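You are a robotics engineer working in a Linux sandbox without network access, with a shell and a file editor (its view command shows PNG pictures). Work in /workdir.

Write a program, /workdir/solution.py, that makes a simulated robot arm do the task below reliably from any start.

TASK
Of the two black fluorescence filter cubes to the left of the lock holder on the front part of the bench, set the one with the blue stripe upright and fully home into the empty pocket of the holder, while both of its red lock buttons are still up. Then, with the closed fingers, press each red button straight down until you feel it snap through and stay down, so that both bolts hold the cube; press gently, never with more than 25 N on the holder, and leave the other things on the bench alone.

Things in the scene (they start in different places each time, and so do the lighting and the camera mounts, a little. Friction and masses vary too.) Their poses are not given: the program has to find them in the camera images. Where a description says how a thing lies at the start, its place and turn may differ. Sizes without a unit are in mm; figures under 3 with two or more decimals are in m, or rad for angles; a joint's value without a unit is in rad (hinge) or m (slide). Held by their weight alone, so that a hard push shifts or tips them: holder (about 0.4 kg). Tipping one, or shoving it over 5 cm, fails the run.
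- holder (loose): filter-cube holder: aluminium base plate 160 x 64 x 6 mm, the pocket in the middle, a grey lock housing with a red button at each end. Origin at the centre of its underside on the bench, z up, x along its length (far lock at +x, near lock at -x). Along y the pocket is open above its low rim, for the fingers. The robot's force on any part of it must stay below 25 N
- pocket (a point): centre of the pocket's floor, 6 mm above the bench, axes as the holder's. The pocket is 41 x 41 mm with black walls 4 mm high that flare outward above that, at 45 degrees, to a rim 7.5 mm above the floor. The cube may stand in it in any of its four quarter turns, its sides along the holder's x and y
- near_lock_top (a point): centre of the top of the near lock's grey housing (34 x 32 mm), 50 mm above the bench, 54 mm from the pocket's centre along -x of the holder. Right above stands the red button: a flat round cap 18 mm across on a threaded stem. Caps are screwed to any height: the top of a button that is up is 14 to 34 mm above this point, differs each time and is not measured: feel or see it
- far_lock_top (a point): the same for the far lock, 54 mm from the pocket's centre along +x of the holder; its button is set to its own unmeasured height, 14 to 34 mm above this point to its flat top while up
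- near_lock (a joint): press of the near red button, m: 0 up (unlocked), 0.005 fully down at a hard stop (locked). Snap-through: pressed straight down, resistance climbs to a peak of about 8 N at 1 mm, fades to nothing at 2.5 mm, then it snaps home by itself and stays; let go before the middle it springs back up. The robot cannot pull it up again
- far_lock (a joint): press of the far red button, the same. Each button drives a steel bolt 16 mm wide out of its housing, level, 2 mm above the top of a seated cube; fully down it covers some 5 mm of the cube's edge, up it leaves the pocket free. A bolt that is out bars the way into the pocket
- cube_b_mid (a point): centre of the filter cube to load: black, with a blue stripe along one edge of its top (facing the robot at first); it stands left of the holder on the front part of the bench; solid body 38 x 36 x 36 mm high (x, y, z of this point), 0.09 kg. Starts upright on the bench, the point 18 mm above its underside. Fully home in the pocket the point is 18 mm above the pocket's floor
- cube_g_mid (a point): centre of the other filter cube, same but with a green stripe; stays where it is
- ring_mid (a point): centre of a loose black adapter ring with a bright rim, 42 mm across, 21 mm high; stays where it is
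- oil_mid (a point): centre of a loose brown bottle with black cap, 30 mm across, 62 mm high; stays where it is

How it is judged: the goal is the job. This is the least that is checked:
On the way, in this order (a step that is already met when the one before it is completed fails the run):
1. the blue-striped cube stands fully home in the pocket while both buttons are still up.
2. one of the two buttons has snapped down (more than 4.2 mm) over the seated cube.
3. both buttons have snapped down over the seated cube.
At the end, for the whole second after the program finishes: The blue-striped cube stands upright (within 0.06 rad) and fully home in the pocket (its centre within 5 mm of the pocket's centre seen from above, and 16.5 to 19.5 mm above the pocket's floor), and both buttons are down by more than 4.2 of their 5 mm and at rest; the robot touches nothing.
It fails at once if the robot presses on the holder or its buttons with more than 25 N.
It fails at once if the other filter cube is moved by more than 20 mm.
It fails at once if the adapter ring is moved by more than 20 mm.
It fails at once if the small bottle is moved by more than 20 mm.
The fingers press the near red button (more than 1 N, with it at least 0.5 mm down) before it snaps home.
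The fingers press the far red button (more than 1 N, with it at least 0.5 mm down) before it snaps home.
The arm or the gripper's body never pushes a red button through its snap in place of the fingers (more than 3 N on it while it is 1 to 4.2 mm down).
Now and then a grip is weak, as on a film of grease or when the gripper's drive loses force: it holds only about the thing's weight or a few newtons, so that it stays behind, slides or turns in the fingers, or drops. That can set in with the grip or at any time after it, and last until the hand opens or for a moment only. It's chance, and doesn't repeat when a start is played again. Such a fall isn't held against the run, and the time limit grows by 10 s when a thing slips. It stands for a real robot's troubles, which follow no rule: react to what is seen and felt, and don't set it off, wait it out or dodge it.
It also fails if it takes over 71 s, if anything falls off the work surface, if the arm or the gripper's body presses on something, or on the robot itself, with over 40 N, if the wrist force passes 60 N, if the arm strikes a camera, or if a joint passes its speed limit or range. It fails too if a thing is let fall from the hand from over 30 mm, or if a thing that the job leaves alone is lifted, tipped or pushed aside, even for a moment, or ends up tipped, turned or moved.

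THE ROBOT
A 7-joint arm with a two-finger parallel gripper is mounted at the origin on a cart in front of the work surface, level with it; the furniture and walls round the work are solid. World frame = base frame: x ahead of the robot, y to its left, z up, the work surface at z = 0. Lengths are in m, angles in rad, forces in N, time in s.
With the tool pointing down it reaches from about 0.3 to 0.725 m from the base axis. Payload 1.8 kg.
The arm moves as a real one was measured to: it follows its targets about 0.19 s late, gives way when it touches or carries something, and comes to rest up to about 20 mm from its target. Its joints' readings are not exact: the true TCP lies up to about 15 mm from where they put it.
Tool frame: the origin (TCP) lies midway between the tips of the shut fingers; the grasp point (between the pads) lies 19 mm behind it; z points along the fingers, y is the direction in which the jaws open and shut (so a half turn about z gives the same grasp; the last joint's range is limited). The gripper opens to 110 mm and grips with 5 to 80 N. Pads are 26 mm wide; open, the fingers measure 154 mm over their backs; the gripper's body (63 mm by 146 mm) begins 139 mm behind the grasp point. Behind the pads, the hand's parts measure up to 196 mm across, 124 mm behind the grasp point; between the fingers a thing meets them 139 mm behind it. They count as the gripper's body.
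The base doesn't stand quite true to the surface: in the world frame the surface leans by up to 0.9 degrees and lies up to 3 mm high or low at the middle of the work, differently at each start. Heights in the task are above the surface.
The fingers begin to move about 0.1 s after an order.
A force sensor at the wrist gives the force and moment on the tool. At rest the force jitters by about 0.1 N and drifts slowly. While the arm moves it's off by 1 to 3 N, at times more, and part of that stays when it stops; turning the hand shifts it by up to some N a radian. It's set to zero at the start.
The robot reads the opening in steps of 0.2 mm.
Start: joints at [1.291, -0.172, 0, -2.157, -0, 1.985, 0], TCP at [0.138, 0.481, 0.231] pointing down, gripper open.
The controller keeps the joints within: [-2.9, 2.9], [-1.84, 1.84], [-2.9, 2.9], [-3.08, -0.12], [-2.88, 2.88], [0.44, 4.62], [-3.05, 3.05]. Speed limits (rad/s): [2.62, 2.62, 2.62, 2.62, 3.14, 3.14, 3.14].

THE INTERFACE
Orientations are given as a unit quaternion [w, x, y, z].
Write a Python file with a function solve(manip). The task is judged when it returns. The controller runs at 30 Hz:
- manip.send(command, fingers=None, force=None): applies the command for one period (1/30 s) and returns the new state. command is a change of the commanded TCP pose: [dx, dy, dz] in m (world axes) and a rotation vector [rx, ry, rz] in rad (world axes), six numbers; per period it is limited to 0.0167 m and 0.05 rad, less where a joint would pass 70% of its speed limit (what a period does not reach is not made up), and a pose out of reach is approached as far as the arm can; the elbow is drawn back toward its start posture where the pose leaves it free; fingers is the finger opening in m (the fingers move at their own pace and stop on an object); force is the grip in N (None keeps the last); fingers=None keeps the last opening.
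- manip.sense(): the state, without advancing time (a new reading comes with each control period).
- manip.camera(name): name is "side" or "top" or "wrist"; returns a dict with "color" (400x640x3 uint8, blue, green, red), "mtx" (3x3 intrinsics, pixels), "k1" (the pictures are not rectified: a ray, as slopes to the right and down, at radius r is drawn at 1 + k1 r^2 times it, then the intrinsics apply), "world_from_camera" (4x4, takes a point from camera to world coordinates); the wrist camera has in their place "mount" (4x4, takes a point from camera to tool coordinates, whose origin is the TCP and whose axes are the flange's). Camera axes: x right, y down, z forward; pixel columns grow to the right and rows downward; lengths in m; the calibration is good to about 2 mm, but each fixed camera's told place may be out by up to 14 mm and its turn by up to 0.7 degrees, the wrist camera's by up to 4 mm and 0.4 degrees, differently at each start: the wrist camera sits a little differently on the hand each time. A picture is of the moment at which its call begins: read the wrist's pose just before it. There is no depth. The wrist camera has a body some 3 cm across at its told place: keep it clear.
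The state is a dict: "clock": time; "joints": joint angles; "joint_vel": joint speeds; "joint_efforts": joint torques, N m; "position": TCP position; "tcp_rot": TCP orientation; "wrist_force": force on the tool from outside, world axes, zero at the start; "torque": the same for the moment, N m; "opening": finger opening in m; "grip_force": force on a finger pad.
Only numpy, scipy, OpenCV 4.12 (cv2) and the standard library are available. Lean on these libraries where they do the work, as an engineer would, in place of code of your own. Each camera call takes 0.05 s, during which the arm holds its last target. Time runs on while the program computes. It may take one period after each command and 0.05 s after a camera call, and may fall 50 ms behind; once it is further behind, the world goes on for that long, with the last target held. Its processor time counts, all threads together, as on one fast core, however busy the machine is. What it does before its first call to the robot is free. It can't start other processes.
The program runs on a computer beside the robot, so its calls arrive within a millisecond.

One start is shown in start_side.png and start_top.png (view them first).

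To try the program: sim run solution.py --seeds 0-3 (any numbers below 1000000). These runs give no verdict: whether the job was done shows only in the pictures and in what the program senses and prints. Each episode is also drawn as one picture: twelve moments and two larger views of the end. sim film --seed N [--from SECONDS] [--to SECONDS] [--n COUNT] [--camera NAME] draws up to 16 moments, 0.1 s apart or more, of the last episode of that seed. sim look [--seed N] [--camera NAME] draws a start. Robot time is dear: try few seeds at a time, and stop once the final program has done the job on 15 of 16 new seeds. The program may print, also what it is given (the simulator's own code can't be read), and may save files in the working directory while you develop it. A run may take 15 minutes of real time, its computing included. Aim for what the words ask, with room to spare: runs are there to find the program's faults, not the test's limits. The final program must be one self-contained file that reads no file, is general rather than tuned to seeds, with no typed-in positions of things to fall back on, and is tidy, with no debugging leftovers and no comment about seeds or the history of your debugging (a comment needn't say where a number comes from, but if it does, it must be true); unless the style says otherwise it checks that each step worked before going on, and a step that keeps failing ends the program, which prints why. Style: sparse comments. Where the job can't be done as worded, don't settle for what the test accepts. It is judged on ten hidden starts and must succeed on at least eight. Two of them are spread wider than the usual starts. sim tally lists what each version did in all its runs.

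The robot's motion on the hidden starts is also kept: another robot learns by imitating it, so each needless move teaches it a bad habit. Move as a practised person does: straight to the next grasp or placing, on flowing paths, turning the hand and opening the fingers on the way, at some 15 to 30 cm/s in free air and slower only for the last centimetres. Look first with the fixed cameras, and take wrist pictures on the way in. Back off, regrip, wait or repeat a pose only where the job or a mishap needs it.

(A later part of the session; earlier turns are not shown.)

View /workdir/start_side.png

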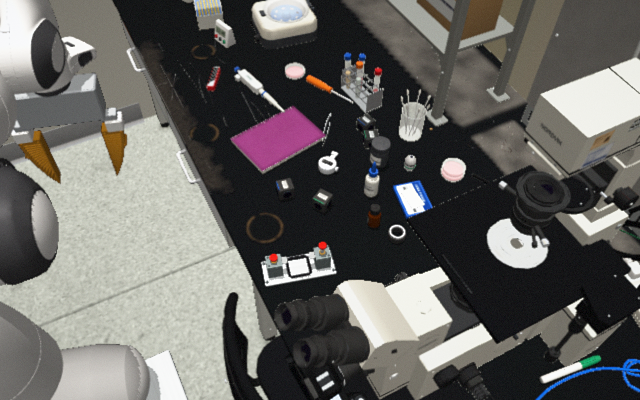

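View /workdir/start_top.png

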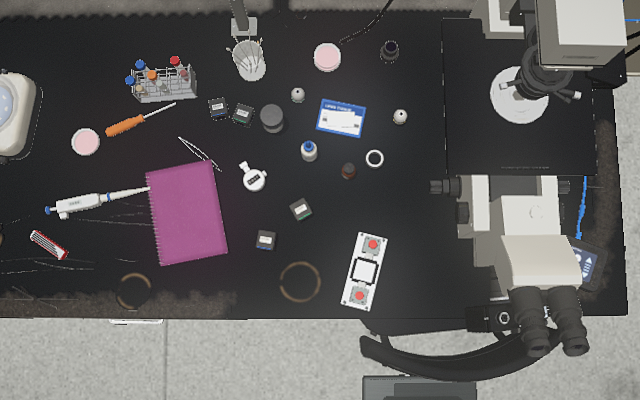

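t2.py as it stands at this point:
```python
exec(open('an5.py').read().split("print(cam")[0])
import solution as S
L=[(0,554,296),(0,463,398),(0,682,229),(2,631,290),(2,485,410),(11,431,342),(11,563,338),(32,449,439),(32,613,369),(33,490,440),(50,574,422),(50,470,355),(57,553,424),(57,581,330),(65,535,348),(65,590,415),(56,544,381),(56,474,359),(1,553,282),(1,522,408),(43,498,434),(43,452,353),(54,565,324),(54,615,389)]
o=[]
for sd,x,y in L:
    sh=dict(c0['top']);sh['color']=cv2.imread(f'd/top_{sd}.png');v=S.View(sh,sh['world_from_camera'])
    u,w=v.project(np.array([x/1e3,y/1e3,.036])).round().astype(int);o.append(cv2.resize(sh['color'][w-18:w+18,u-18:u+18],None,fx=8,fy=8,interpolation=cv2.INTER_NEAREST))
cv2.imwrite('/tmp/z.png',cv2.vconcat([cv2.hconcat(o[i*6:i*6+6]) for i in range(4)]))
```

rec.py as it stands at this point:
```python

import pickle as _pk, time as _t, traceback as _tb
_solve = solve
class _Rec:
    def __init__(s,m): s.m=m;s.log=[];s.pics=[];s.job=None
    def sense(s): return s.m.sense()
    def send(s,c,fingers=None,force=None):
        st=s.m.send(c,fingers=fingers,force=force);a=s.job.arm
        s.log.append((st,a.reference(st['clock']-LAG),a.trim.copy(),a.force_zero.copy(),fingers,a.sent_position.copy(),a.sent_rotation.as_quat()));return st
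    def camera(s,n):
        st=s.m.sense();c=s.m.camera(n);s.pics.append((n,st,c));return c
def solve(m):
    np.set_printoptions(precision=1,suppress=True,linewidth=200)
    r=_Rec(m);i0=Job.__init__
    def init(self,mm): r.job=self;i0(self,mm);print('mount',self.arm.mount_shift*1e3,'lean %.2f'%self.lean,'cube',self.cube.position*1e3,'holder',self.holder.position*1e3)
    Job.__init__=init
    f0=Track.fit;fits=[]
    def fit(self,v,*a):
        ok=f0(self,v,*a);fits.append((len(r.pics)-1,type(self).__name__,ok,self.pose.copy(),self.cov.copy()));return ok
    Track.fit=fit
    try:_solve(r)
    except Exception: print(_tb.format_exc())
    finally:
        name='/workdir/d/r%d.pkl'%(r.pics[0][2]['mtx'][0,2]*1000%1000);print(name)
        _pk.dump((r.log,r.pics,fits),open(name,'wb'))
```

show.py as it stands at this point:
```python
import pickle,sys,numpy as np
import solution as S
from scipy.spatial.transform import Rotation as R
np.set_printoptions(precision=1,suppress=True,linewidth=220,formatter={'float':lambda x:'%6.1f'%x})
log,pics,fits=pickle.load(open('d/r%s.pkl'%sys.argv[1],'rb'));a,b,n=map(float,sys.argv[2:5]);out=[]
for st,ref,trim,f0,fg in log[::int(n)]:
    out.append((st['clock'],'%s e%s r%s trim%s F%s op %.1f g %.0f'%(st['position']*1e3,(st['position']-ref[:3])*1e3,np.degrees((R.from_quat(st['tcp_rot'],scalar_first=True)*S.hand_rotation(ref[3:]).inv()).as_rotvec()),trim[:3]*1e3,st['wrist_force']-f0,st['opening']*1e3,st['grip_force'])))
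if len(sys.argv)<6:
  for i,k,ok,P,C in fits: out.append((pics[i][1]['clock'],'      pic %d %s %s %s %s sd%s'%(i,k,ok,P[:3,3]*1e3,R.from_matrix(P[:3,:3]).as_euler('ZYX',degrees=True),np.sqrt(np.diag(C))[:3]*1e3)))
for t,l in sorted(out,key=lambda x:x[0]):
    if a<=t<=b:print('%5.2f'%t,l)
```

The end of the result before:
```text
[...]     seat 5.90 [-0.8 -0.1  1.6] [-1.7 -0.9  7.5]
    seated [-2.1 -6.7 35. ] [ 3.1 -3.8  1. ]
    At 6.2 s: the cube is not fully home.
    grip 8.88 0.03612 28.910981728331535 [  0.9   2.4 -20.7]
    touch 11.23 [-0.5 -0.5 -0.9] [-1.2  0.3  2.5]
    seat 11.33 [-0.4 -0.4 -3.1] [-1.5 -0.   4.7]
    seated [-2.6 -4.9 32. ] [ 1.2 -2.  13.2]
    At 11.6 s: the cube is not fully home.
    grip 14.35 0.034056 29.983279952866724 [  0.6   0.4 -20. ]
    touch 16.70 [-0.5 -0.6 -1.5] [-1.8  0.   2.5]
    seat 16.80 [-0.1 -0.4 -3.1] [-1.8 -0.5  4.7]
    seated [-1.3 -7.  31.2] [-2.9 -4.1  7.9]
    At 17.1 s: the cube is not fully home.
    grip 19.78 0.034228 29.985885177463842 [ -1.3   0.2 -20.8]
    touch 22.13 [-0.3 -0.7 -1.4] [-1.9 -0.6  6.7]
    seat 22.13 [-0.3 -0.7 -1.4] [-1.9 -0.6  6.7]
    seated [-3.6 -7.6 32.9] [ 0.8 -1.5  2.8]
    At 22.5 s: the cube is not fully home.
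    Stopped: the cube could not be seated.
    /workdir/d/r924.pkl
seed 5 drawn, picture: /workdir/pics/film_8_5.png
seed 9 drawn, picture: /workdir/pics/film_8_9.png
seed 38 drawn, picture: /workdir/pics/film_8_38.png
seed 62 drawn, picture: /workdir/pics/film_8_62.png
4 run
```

```bash
cd /workdir; cp d/r924.pkl d/r62.pkl; sed -i "s/r.pics\[0\]\[2\]\['mtx'\]\[0,2\]\*1000%1000/r.pics[0][2]['world_from_camera'][0,3]*1e7%1e5/" rec.py
cat > pv.py <<'E'
import pickle,sys,numpy as np,cv2
log,pics,fits=pickle.load(open('d/r%s.pkl'%sys.argv[1],'rb'));a,b=map(float,sys.argv[2:4]);r=int(sys.argv[4]) if len(sys.argv)>4 else 100
o=[]
for i,(n,st,c) in enumerate(pics):
    if n=='wrist' and a<=st['clock']<=b:
        im=cv2.resize(((c['color'][200-r:200+r,314-r:314+r]/255)**.75*255).astype('uint8'),(450,450),interpolation=cv2.INTER_CUBIC);cv2.putText(im,'%d %.2f'%(i,st['clock']),(5,20),0,.7,(0,255,255),2);o.append(im)
o=o[:16];o+=[o[0]*0]*(-len(o)%4)
cv2.imwrite('/tmp/z.png',cv2.vconcat([cv2.hconcat(o[i:i+4]) for i in range(0,len(o),4)]))
E
sed -i 's/for st,ref,trim,f0,fg in/for st,ref,trim,f0,fg,*_ in/' show.py; python3 pv.py 62 2.5 8.9; python3 show.py 62 0 7 3
```

View /tmp/z.png

```text
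 0.00       pic 0 Holder True [ 520.1   96.9    6.0] [  -8.5    0.0   -0.0] sd[   0.5    0.3    1.0]
 0.13 [ 137.9  479.9  228.6] e[  -0.0    0.0   -0.0] r[  -0.0   -0.0   -0.0] trim[   0.0   -0.0    0.0] F[  -0.0   -0.0    0.1] op 110.4 g 0
 0.23 [ 138.0  479.8  228.4] e[   0.1   -0.1   -0.1] r[  -0.0    0.0   -0.0] trim[  -0.0    0.0    0.0] F[  -0.4    0.2    0.4] op 105.8 g 0
 0.33 [ 140.3  479.4  226.4] e[   0.2    0.7   -1.3] r[   0.1    0.0   -0.1] trim[  -0.0   -0.0    0.0] F[  -0.6    0.5    0.6] op 71.9 g 0
 0.43 [ 145.5  476.6  222.5] e[  -1.1    1.6   -2.3] r[   0.0    0.1   -0.0] trim[  -0.0   -0.1    0.2] F[  -0.8    1.1   -0.1] op 58.0 g 0
 0.53 [ 156.5  471.0  218.1] e[  -0.9    2.2   -2.2] r[  -0.1    0.0    0.1] trim[   0.1   -0.3    0.5] F[  -0.6    0.4    0.3] op 56.2 g 0
 0.53       pic 2 Cube True [ 463.1  310.1   47.2] [  29.0   -0.1   -0.2] sd[   3.1    2.7    4.4]
 0.68 [ 182.1  457.9  209.1] e[   1.4    2.4   -1.2] r[   0.1    0.0    0.2] trim[   0.1   -0.7    0.7] F[  -1.3    0.8    0.4] op 56.1 g 0
 0.78 [ 203.3  446.3  201.5] e[   0.7    1.8   -0.5] r[   0.0   -0.0    0.3] trim[  -0.0   -0.9    0.8] F[  -0.7   -1.0    0.4] op 56.1 g 0
 0.85       pic 3 Cube True [ 462.6  310.9   47.6] [  29.0   -0.0   -0.3] sd[   1.6    1.6    3.0]
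 0.85       pic 3 Holder True [ 544.4   99.7   16.6] [  -5.4    0.5    0.0] sd[   2.8    3.7    3.5]
 0.93 [ 243.7  426.5  187.7] e[  -1.0    1.1    0.2] r[   0.2   -0.1    0.4] trim[  -0.0   -1.1    0.8] F[  -0.8   -0.5    0.4] op 56.1 g 0
 1.03 [ 272.4  412.5  177.8] e[  -3.7    0.8    0.9] r[   0.1    0.0    1.0] trim[   0.2   -1.2    0.8] F[  -0.4    0.8    0.2] op 56.1 g 0
 1.13 [ 303.3  399.6  167.2] e[  -3.8    1.8    1.2] r[   0.3   -0.2    0.5] trim[   0.6   -1.4    0.7] F[   0.0    1.2    0.7] op 56.1 g 0
 1.17       pic 4 Cube True [ 462.4  311.5   46.8] [  29.1   -0.1   -0.3] sd[   0.6    1.0    2.3]
 1.17       pic 4 Holder False [ 544.4   99.7   16.6] [  -5.4    0.5    0.0] sd[   3.2    4.0    3.6]
 1.28 [ 349.2  373.2  147.3] e[   0.8   -3.2   -2.4] r[   0.0   -0.2    0.5] trim[   0.8   -1.3    0.7] F[   1.9   -0.3   -1.3] op 56.1 g 0
 1.38 [ 371.4  358.1  136.2] e[  -1.5   -4.4   -3.0] r[  -0.2    0.0    0.5] trim[   0.8   -0.9    1.0] F[   0.9   -0.5   -0.8] op 56.1 g 0
 1.48 [ 392.1  350.0  129.6] e[  -3.4    0.2    0.1] r[   0.1    0.0    0.4] trim[   1.0   -0.6    1.2] F[   0.3    0.1    0.8] op 56.1 g 0
 1.48       pic 5 Cube True [ 462.5  311.7   45.6] [  29.2   -0.2   -0.2] sd[   0.1    0.5    1.8]
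 1.48       pic 5 Holder False [ 544.4   99.7   16.6] [  -5.4    0.5    0.0] sd[   3.5    4.2    3.6]
 1.63 [ 422.9  332.9  117.9] e[  -1.9   -0.4    0.8] r[  -0.0   -0.1    0.3] trim[   1.4   -0.8    1.0] F[   0.3   -0.1    1.0] op 56.1 g 0
 1.73 [ 438.5  322.9  109.5] e[  -1.8   -1.6   -1.0] r[  -0.1    0.0    0.2] trim[   1.6   -0.7    1.0] F[   0.7   -0.1   -1.8] op 56.1 g 0
 1.80       pic 6 Cube True [ 462.5  312.0   44.4] [  29.1   -0.2   -0.3] sd[   0.3    0.3    1.5]
 1.80       pic 6 Holder True [ 544.1  107.9   21.4] [  -6.8    0.8    0.1] sd[   0.4    1.5    1.7]
 1.88 [ 455.3  314.6  101.8] e[  -1.0   -0.9   -1.9] r[  -0.2   -0.0   -0.2] trim[   1.8   -0.5    1.2] F[   0.8    1.1   -0.9] op 56.1 g 0
 1.98 [ 461.1  312.5   98.5] e[  -0.6   -0.0   -2.2] r[  -0.1   -0.0   -0.4] trim[   1.9   -0.4    1.5] F[   0.9    0.8   -0.0] op 56.1 g 0
 2.08 [ 464.0  311.2   94.1] e[   1.2   -0.8   -1.2] r[  -0.0   -0.1   -0.2] trim[   1.9   -0.4    1.6] F[   0.3    0.5    0.6] op 56.1 g 0
 2.12       pic 7 Cube True [ 462.1  311.9   43.5] [  29.1   -0.4   -0.4] sd[   0.3    0.2    1.3]
 2.12       pic 7 Holder True [ 544.2  108.6   21.8] [  -7.3    0.9    0.0] sd[   0.3    1.2    1.3]
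 2.23 [ 464.5  311.8   81.4] e[   1.7   -0.4    0.5] r[   0.0   -0.2   -0.3] trim[   1.6   -0.3    1.7] F[  -0.2    0.9   -0.5] op 56.1 g 0
 2.33 [ 462.7  312.9   69.1] e[  -0.0    0.8    2.9] r[  -0.0   -0.1   -0.2] trim[   1.5   -0.3    1.6] F[  -0.4    0.6    0.3] op 56.1 g 0
 2.43 [ 462.8  313.5   54.2] e[   0.3    1.4   -0.2] r[   0.1   -0.2   -0.2] trim[   1.5   -0.4    1.3] F[   0.0    1.3   -0.7] op 56.1 g 0
 2.43       pic 8 Cube True [ 461.1  312.4   42.7] [  29.1   -0.3   -0.4] sd[   0.4    0.2    1.1]
 2.43       pic 8 Holder True [ 544.1  109.0   21.4] [  -7.7    1.0    0.1] sd[   0.4    1.1    1.0]
 2.58 [ 462.2  309.5   33.7] e[  -0.3   -2.5   -0.7] r[  -0.5    0.1   -0.2] trim[   1.5   -0.3    1.4] F[  -0.2    0.3   -1.7] op 56.1 g 0
 2.68 [ 463.3  311.9   26.1] e[   1.3   -0.3   -1.5] r[  -0.1   -0.1   -0.2] trim[   1.5   -0.1    1.5] F[   0.3    0.4   -0.5] op 56.1 g 0
 2.78 [ 462.2  312.5   21.6] e[   0.7   -0.1   -3.1] r[  -0.2   -0.0   -0.2] trim[   1.3   -0.1    1.7] F[  -0.4    1.1   -1.3] op 56.1 g 0
 2.88 [ 461.6  312.5   21.1] e[   0.2   -0.1   -1.8] r[  -0.2    0.1   -0.1] trim[   1.3   -0.1    2.0] F[   0.3    0.7   -0.9] op 34.1 g 30
 2.92       pic 9 Cube True [ 460.8  312.0   42.2] [  28.8   -0.0   -0.4] sd[   0.4    0.2    1.0]
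 3.03 [ 461.6  312.6   21.3] e[   0.2    0.1   -1.5] r[  -0.1    0.1   -0.2] trim[   1.3   -0.1    2.2] F[  -0.0    0.6   -1.2] op 34.1 g 30
 3.13 [ 461.8  312.1   22.7] e[   0.4   -0.4   -2.8] r[  -0.2    0.1   -0.1] trim[   1.2   -0.1    2.4] F[   0.2    0.5   -2.2] op 34.1 g 30
 3.23 [ 461.9  311.9   30.2] e[   0.5   -0.7   -5.7] r[  -0.4    0.1   -0.0] trim[   1.2   -0.1    2.5] F[  -0.5    0.6   -3.3] op 34.1 g 30
 3.23       pic 10 Holder True [ 544.1  109.4   21.1] [  -8.4    1.1    0.1] sd[   0.3    1.0    0.8]
 3.23       pic 10 Cube True [ 461.0  311.4   51.1] [  28.9    0.1   -0.6] sd[   0.1    0.1    0.1]
 3.38 [ 463.3  314.5   55.6] e[   1.9    1.9   -5.6] r[  -0.1    0.1   -0.1] trim[   1.2   -0.1    2.7] F[   0.7    1.2   -2.1] op 34.1 g 30
 3.48 [ 465.2  313.1   75.8] e[   3.6    0.7   -3.8] r[  -0.0   -0.1   -0.5] trim[   0.9   -0.3    3.2] F[   0.0    1.3   -1.1] op 34.1 g 30
 3.55       pic 11 Holder True [ 544.7  108.5   21.2] [  -8.7    1.1    0.1] sd[   0.4    0.9    0.9]
 3.55       pic 11 Cube True [ 465.7  309.1  108.7] [  27.4   -0.2   -0.3] sd[   0.1    0.1    0.1]
 3.63 [ 470.4  304.3   99.7] e[   0.8    0.5   -1.0] r[   0.2   -0.1   -0.2] trim[   0.6   -0.3    3.5] F[  -1.0    1.4   -0.2] op 34.1 g 30
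 3.73 [ 479.0  294.2  107.4] e[  -1.2    2.7    1.1] r[   0.3   -0.2    0.0] trim[   0.6   -0.5    3.6] F[  -0.6    1.9    0.1] op 34.1 g 30
 3.83 [ 491.5  277.6  108.7] e[  -2.0    3.1    2.2] r[   0.2   -0.1    0.2] trim[   0.7   -0.7    3.5] F[  -1.0    1.7   -0.3] op 34.1 g 30
 3.87       pic 12 Holder True [ 546.0  107.4   21.0] [  -8.9    1.0    0.1] sd[   0.4    0.8    0.9]
 3.87       pic 12 Cube True [ 495.5  270.1  129.2] [  17.8   -0.3   -0.2] sd[   0.1    0.1    0.1]
 3.98 [ 514.1  242.3  105.5] e[  -0.3   -1.0   -1.1] r[  -0.1   -0.1    0.3] trim[   0.8   -0.9    3.4] F[   0.6   -0.3   -0.8] op 34.1 g 30
 4.08 [ 526.7  218.7  104.1] e[  -0.1   -1.3   -2.4] r[  -0.3   -0.2    0.8] trim[   0.9   -0.7    3.5] F[   1.3    1.1   -1.7] op 34.1 g 30
 4.18 [ 535.9  195.8  104.7] e[  -1.3   -0.2   -1.8] r[  -0.2   -0.2    0.6] trim[   0.9   -0.6    3.8] F[   0.7    1.4   -0.9] op 34.1 g 30
 4.18       pic 13 Holder True [ 546.5  107.5   20.9] [  -9.0    1.0    0.2] sd[   0.3    0.7    1.1]
 4.18       pic 13 Cube True [ 534.7  195.6  125.6] [   2.7   -0.3   -0.5] sd[   0.1    0.1    0.1]
 4.33 [ 547.7  160.4  105.5] e[   1.7   -1.9   -1.0] r[  -0.3   -0.3    0.8] trim[   1.0   -0.6    3.9] F[   1.0    0.6   -1.2] op 34.1 g 30
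 4.43 [ 552.1  141.6  105.5] e[   3.5   -1.4   -1.0] r[  -0.3   -0.3    0.7] trim[   0.7   -0.4    4.0] F[   0.8    0.4   -1.0] op 34.1 g 30
 4.50       pic 14 Holder True [ 546.9  106.9   20.8] [  -9.2    1.1    0.2] sd[   0.3    0.5    1.3]
 4.50       pic 14 Cube True [ 551.2  131.8  126.1] [  -7.4   -0.3   -0.5] sd[   0.1    0.1    0.1]
 4.58 [ 551.2  121.5  105.0] e[   2.3    0.5   -1.5] r[  -0.2    0.0    0.3] trim[   0.3   -0.4    4.2] F[   0.7    1.0   -1.7] op 34.1 g 30
 4.68 [ 549.5  112.6  105.5] e[   1.4    0.8   -1.1] r[  -0.1    0.1   -0.5] trim[   0.1   -0.4    4.3] F[  -0.6   -0.2   -0.5] op 34.1 g 30
 4.78 [ 548.4  107.8  106.3] e[   0.6    0.3   -0.2] r[  -0.0    0.1   -0.5] trim[  -0.0   -0.5    4.4] F[   0.1    0.1    0.5] op 34.1 g 30
 4.82       pic 15 Holder True [ 547.0  106.2   20.5] [  -9.4    1.1    0.3] sd[   0.2    0.4    1.3]
 4.82       pic 15 Cube True [ 547.0  107.0  127.1] [  -9.7   -0.0   -0.3] sd[   0.1    0.1    0.1]
 4.93 [ 548.1  106.0  103.5] e[   0.1   -1.1   -0.9] r[  -0.0    0.0   -0.3] trim[  -0.0   -0.4    4.5] F[  -0.3    0.1    0.4] op 34.1 g 30
 5.03 [ 547.5  106.5   98.3] e[  -0.4   -0.3    1.4] r[  -0.1    0.0   -0.3] trim[  -0.1   -0.3    4.5] F[  -0.3    0.1    0.3] op 34.1 g 30
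 5.13 [ 548.1  108.2   88.3] e[   0.1    1.6    0.8] r[   0.2   -0.1   -0.2] trim[  -0.0   -0.3    4.4] F[   0.5    0.6    0.3] op 34.1 g 30
 5.13       pic 16 Holder True [ 546.9  106.4   20.5] [  -9.5    1.1    0.3] sd[   0.2    0.3    1.3]
 5.13       pic 16 Cube True [ 547.0  108.2  109.1] [  -9.7   -0.3   -0.1] sd[   0.1    0.1    0.1]
 5.28 [ 546.1  105.4   66.7] e[  -1.8   -1.0    4.0] r[  -0.2    0.2   -0.2] trim[   0.0   -0.5    3.8] F[  -0.6   -0.5   -0.7] op 34.1 g 30
 5.38 [ 547.4  106.1   53.9] e[  -0.5   -0.4    1.0] r[  -0.0    0.1   -0.2] trim[   0.2   -0.4    3.5] F[   0.3    0.3   -0.7] op 34.1 g 30
 5.45       pic 17 Holder True [ 546.6  107.1   20.5] [  -9.5    1.1    0.3] sd[   0.2    0.4    1.3]
 5.45       pic 17 Cube True [ 546.4  106.2   68.0] [  -9.7   -0.1   -0.4] sd[   0.1    0.1    0.1]
 5.53 [ 546.4  106.0   42.2] e[  -1.5   -0.5   -4.6] r[  -0.2    0.4   -0.1] trim[   0.3   -0.3    3.9] F[  -0.1    0.0   -1.3] op 34.1 g 30
 5.63 [ 547.1  106.2   41.7] e[  -0.8   -0.4   -1.5] r[  -0.2    0.3   -0.1] trim[   0.5   -0.3    4.3] F[   0.5    0.3    0.0] op 34.1 g 30
 5.73 [ 548.9  106.6   41.6] e[   1.2   -0.3    0.8] r[  -0.1   -0.1   -0.2] trim[   0.5   -0.2    4.4] F[   0.5    0.0    0.8] op 34.1 g 30
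 5.83 [ 547.1  106.9   39.2] e[  -0.5   -0.3    0.8] r[  -0.0    0.1   -0.2] trim[   0.4   -0.2    4.3] F[   0.1    0.0    0.4] op 34.1 g 30
 5.93 [ 547.5  107.3   37.2] e[   0.6    0.2   -0.0] r[   0.0   -0.1    0.0] trim[   0.4   -0.2    4.2] F[  -0.3   -0.2    4.2] op 34.1 g 30
 6.03 [ 548.4  107.7   37.5] e[   1.6    0.5    0.2] r[   0.1   -0.3   -0.0] trim[   0.4   -0.2    4.2] F[   0.2    0.1    1.1] op 38.9 g 0
 6.13 [ 547.8  107.3   37.2] e[   0.9    0.1   -0.1] r[   0.0   -0.1    0.0] trim[   0.2   -0.2    4.2] F[  -0.3   -0.2    0.3] op 50.4 g 0
 6.20       pic 18 Holder True [ 546.4  107.4   20.4] [  -9.6    1.1    0.3] sd[   0.2    0.3    1.3]
 6.20       pic 18 Cube True [ 543.9  100.9   55.4] [  -6.5   -2.7    1.4] sd[   0.6    0.2    1.7]
 6.28 [ 546.6  107.3   39.5] e[  -0.3    0.1    0.1] r[  -0.1    0.1   -0.0] trim[   0.2   -0.3    4.1] F[  -0.3   -0.4   -0.6] op 51.9 g 0
 6.38 [ 547.1  107.6   46.8] e[   0.2    0.4   -2.1] r[  -0.1    0.1   -0.1] trim[   0.2   -0.3    4.2] F[   0.3    0.2   -0.9] op 54.0 g 0
 6.48 [ 548.4  108.2   58.4] e[   1.5    1.0   -3.2] r[   0.0    0.0   -0.0] trim[   0.1   -0.3    4.4] F[  -0.0    0.2   -0.1] op 55.7 g 0
 6.58 [ 548.0  107.7   72.2] e[   1.2    0.5   -2.0] r[  -0.0    0.1   -0.0] trim[  -0.0   -0.4    4.7] F[   0.4   -0.2   -0.7] op 55.9 g 0
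 6.68 [ 548.1  108.0   86.8] e[   1.3    0.9    0.2] r[   0.1   -0.0   -0.0] trim[  -0.1   -0.5    4.9] F[   0.1    0.2    0.9] op 56.1 g 0
 6.78 [ 547.9  108.1   99.3] e[   1.0    1.0   -0.0] r[   0.1   -0.1   -0.0] trim[  -0.3   -0.6    4.8] F[   0.1   -0.2    1.1] op 56.1 g 0
 6.88 [ 546.9  107.8  109.2] e[   0.0    0.7   -0.9] r[   0.1   -0.0   -0.0] trim[  -0.3   -0.7    4.9] F[  -0.0   -0.2    0.7] op 56.1 g 0
 6.98 [ 547.5  108.1  116.8] e[   0.6    0.9   -0.0] r[   0.2   -0.1    0.0] trim[  -0.3   -0.7    4.9] F[   0.1    0.1    1.4] op 56.1 g 0
```

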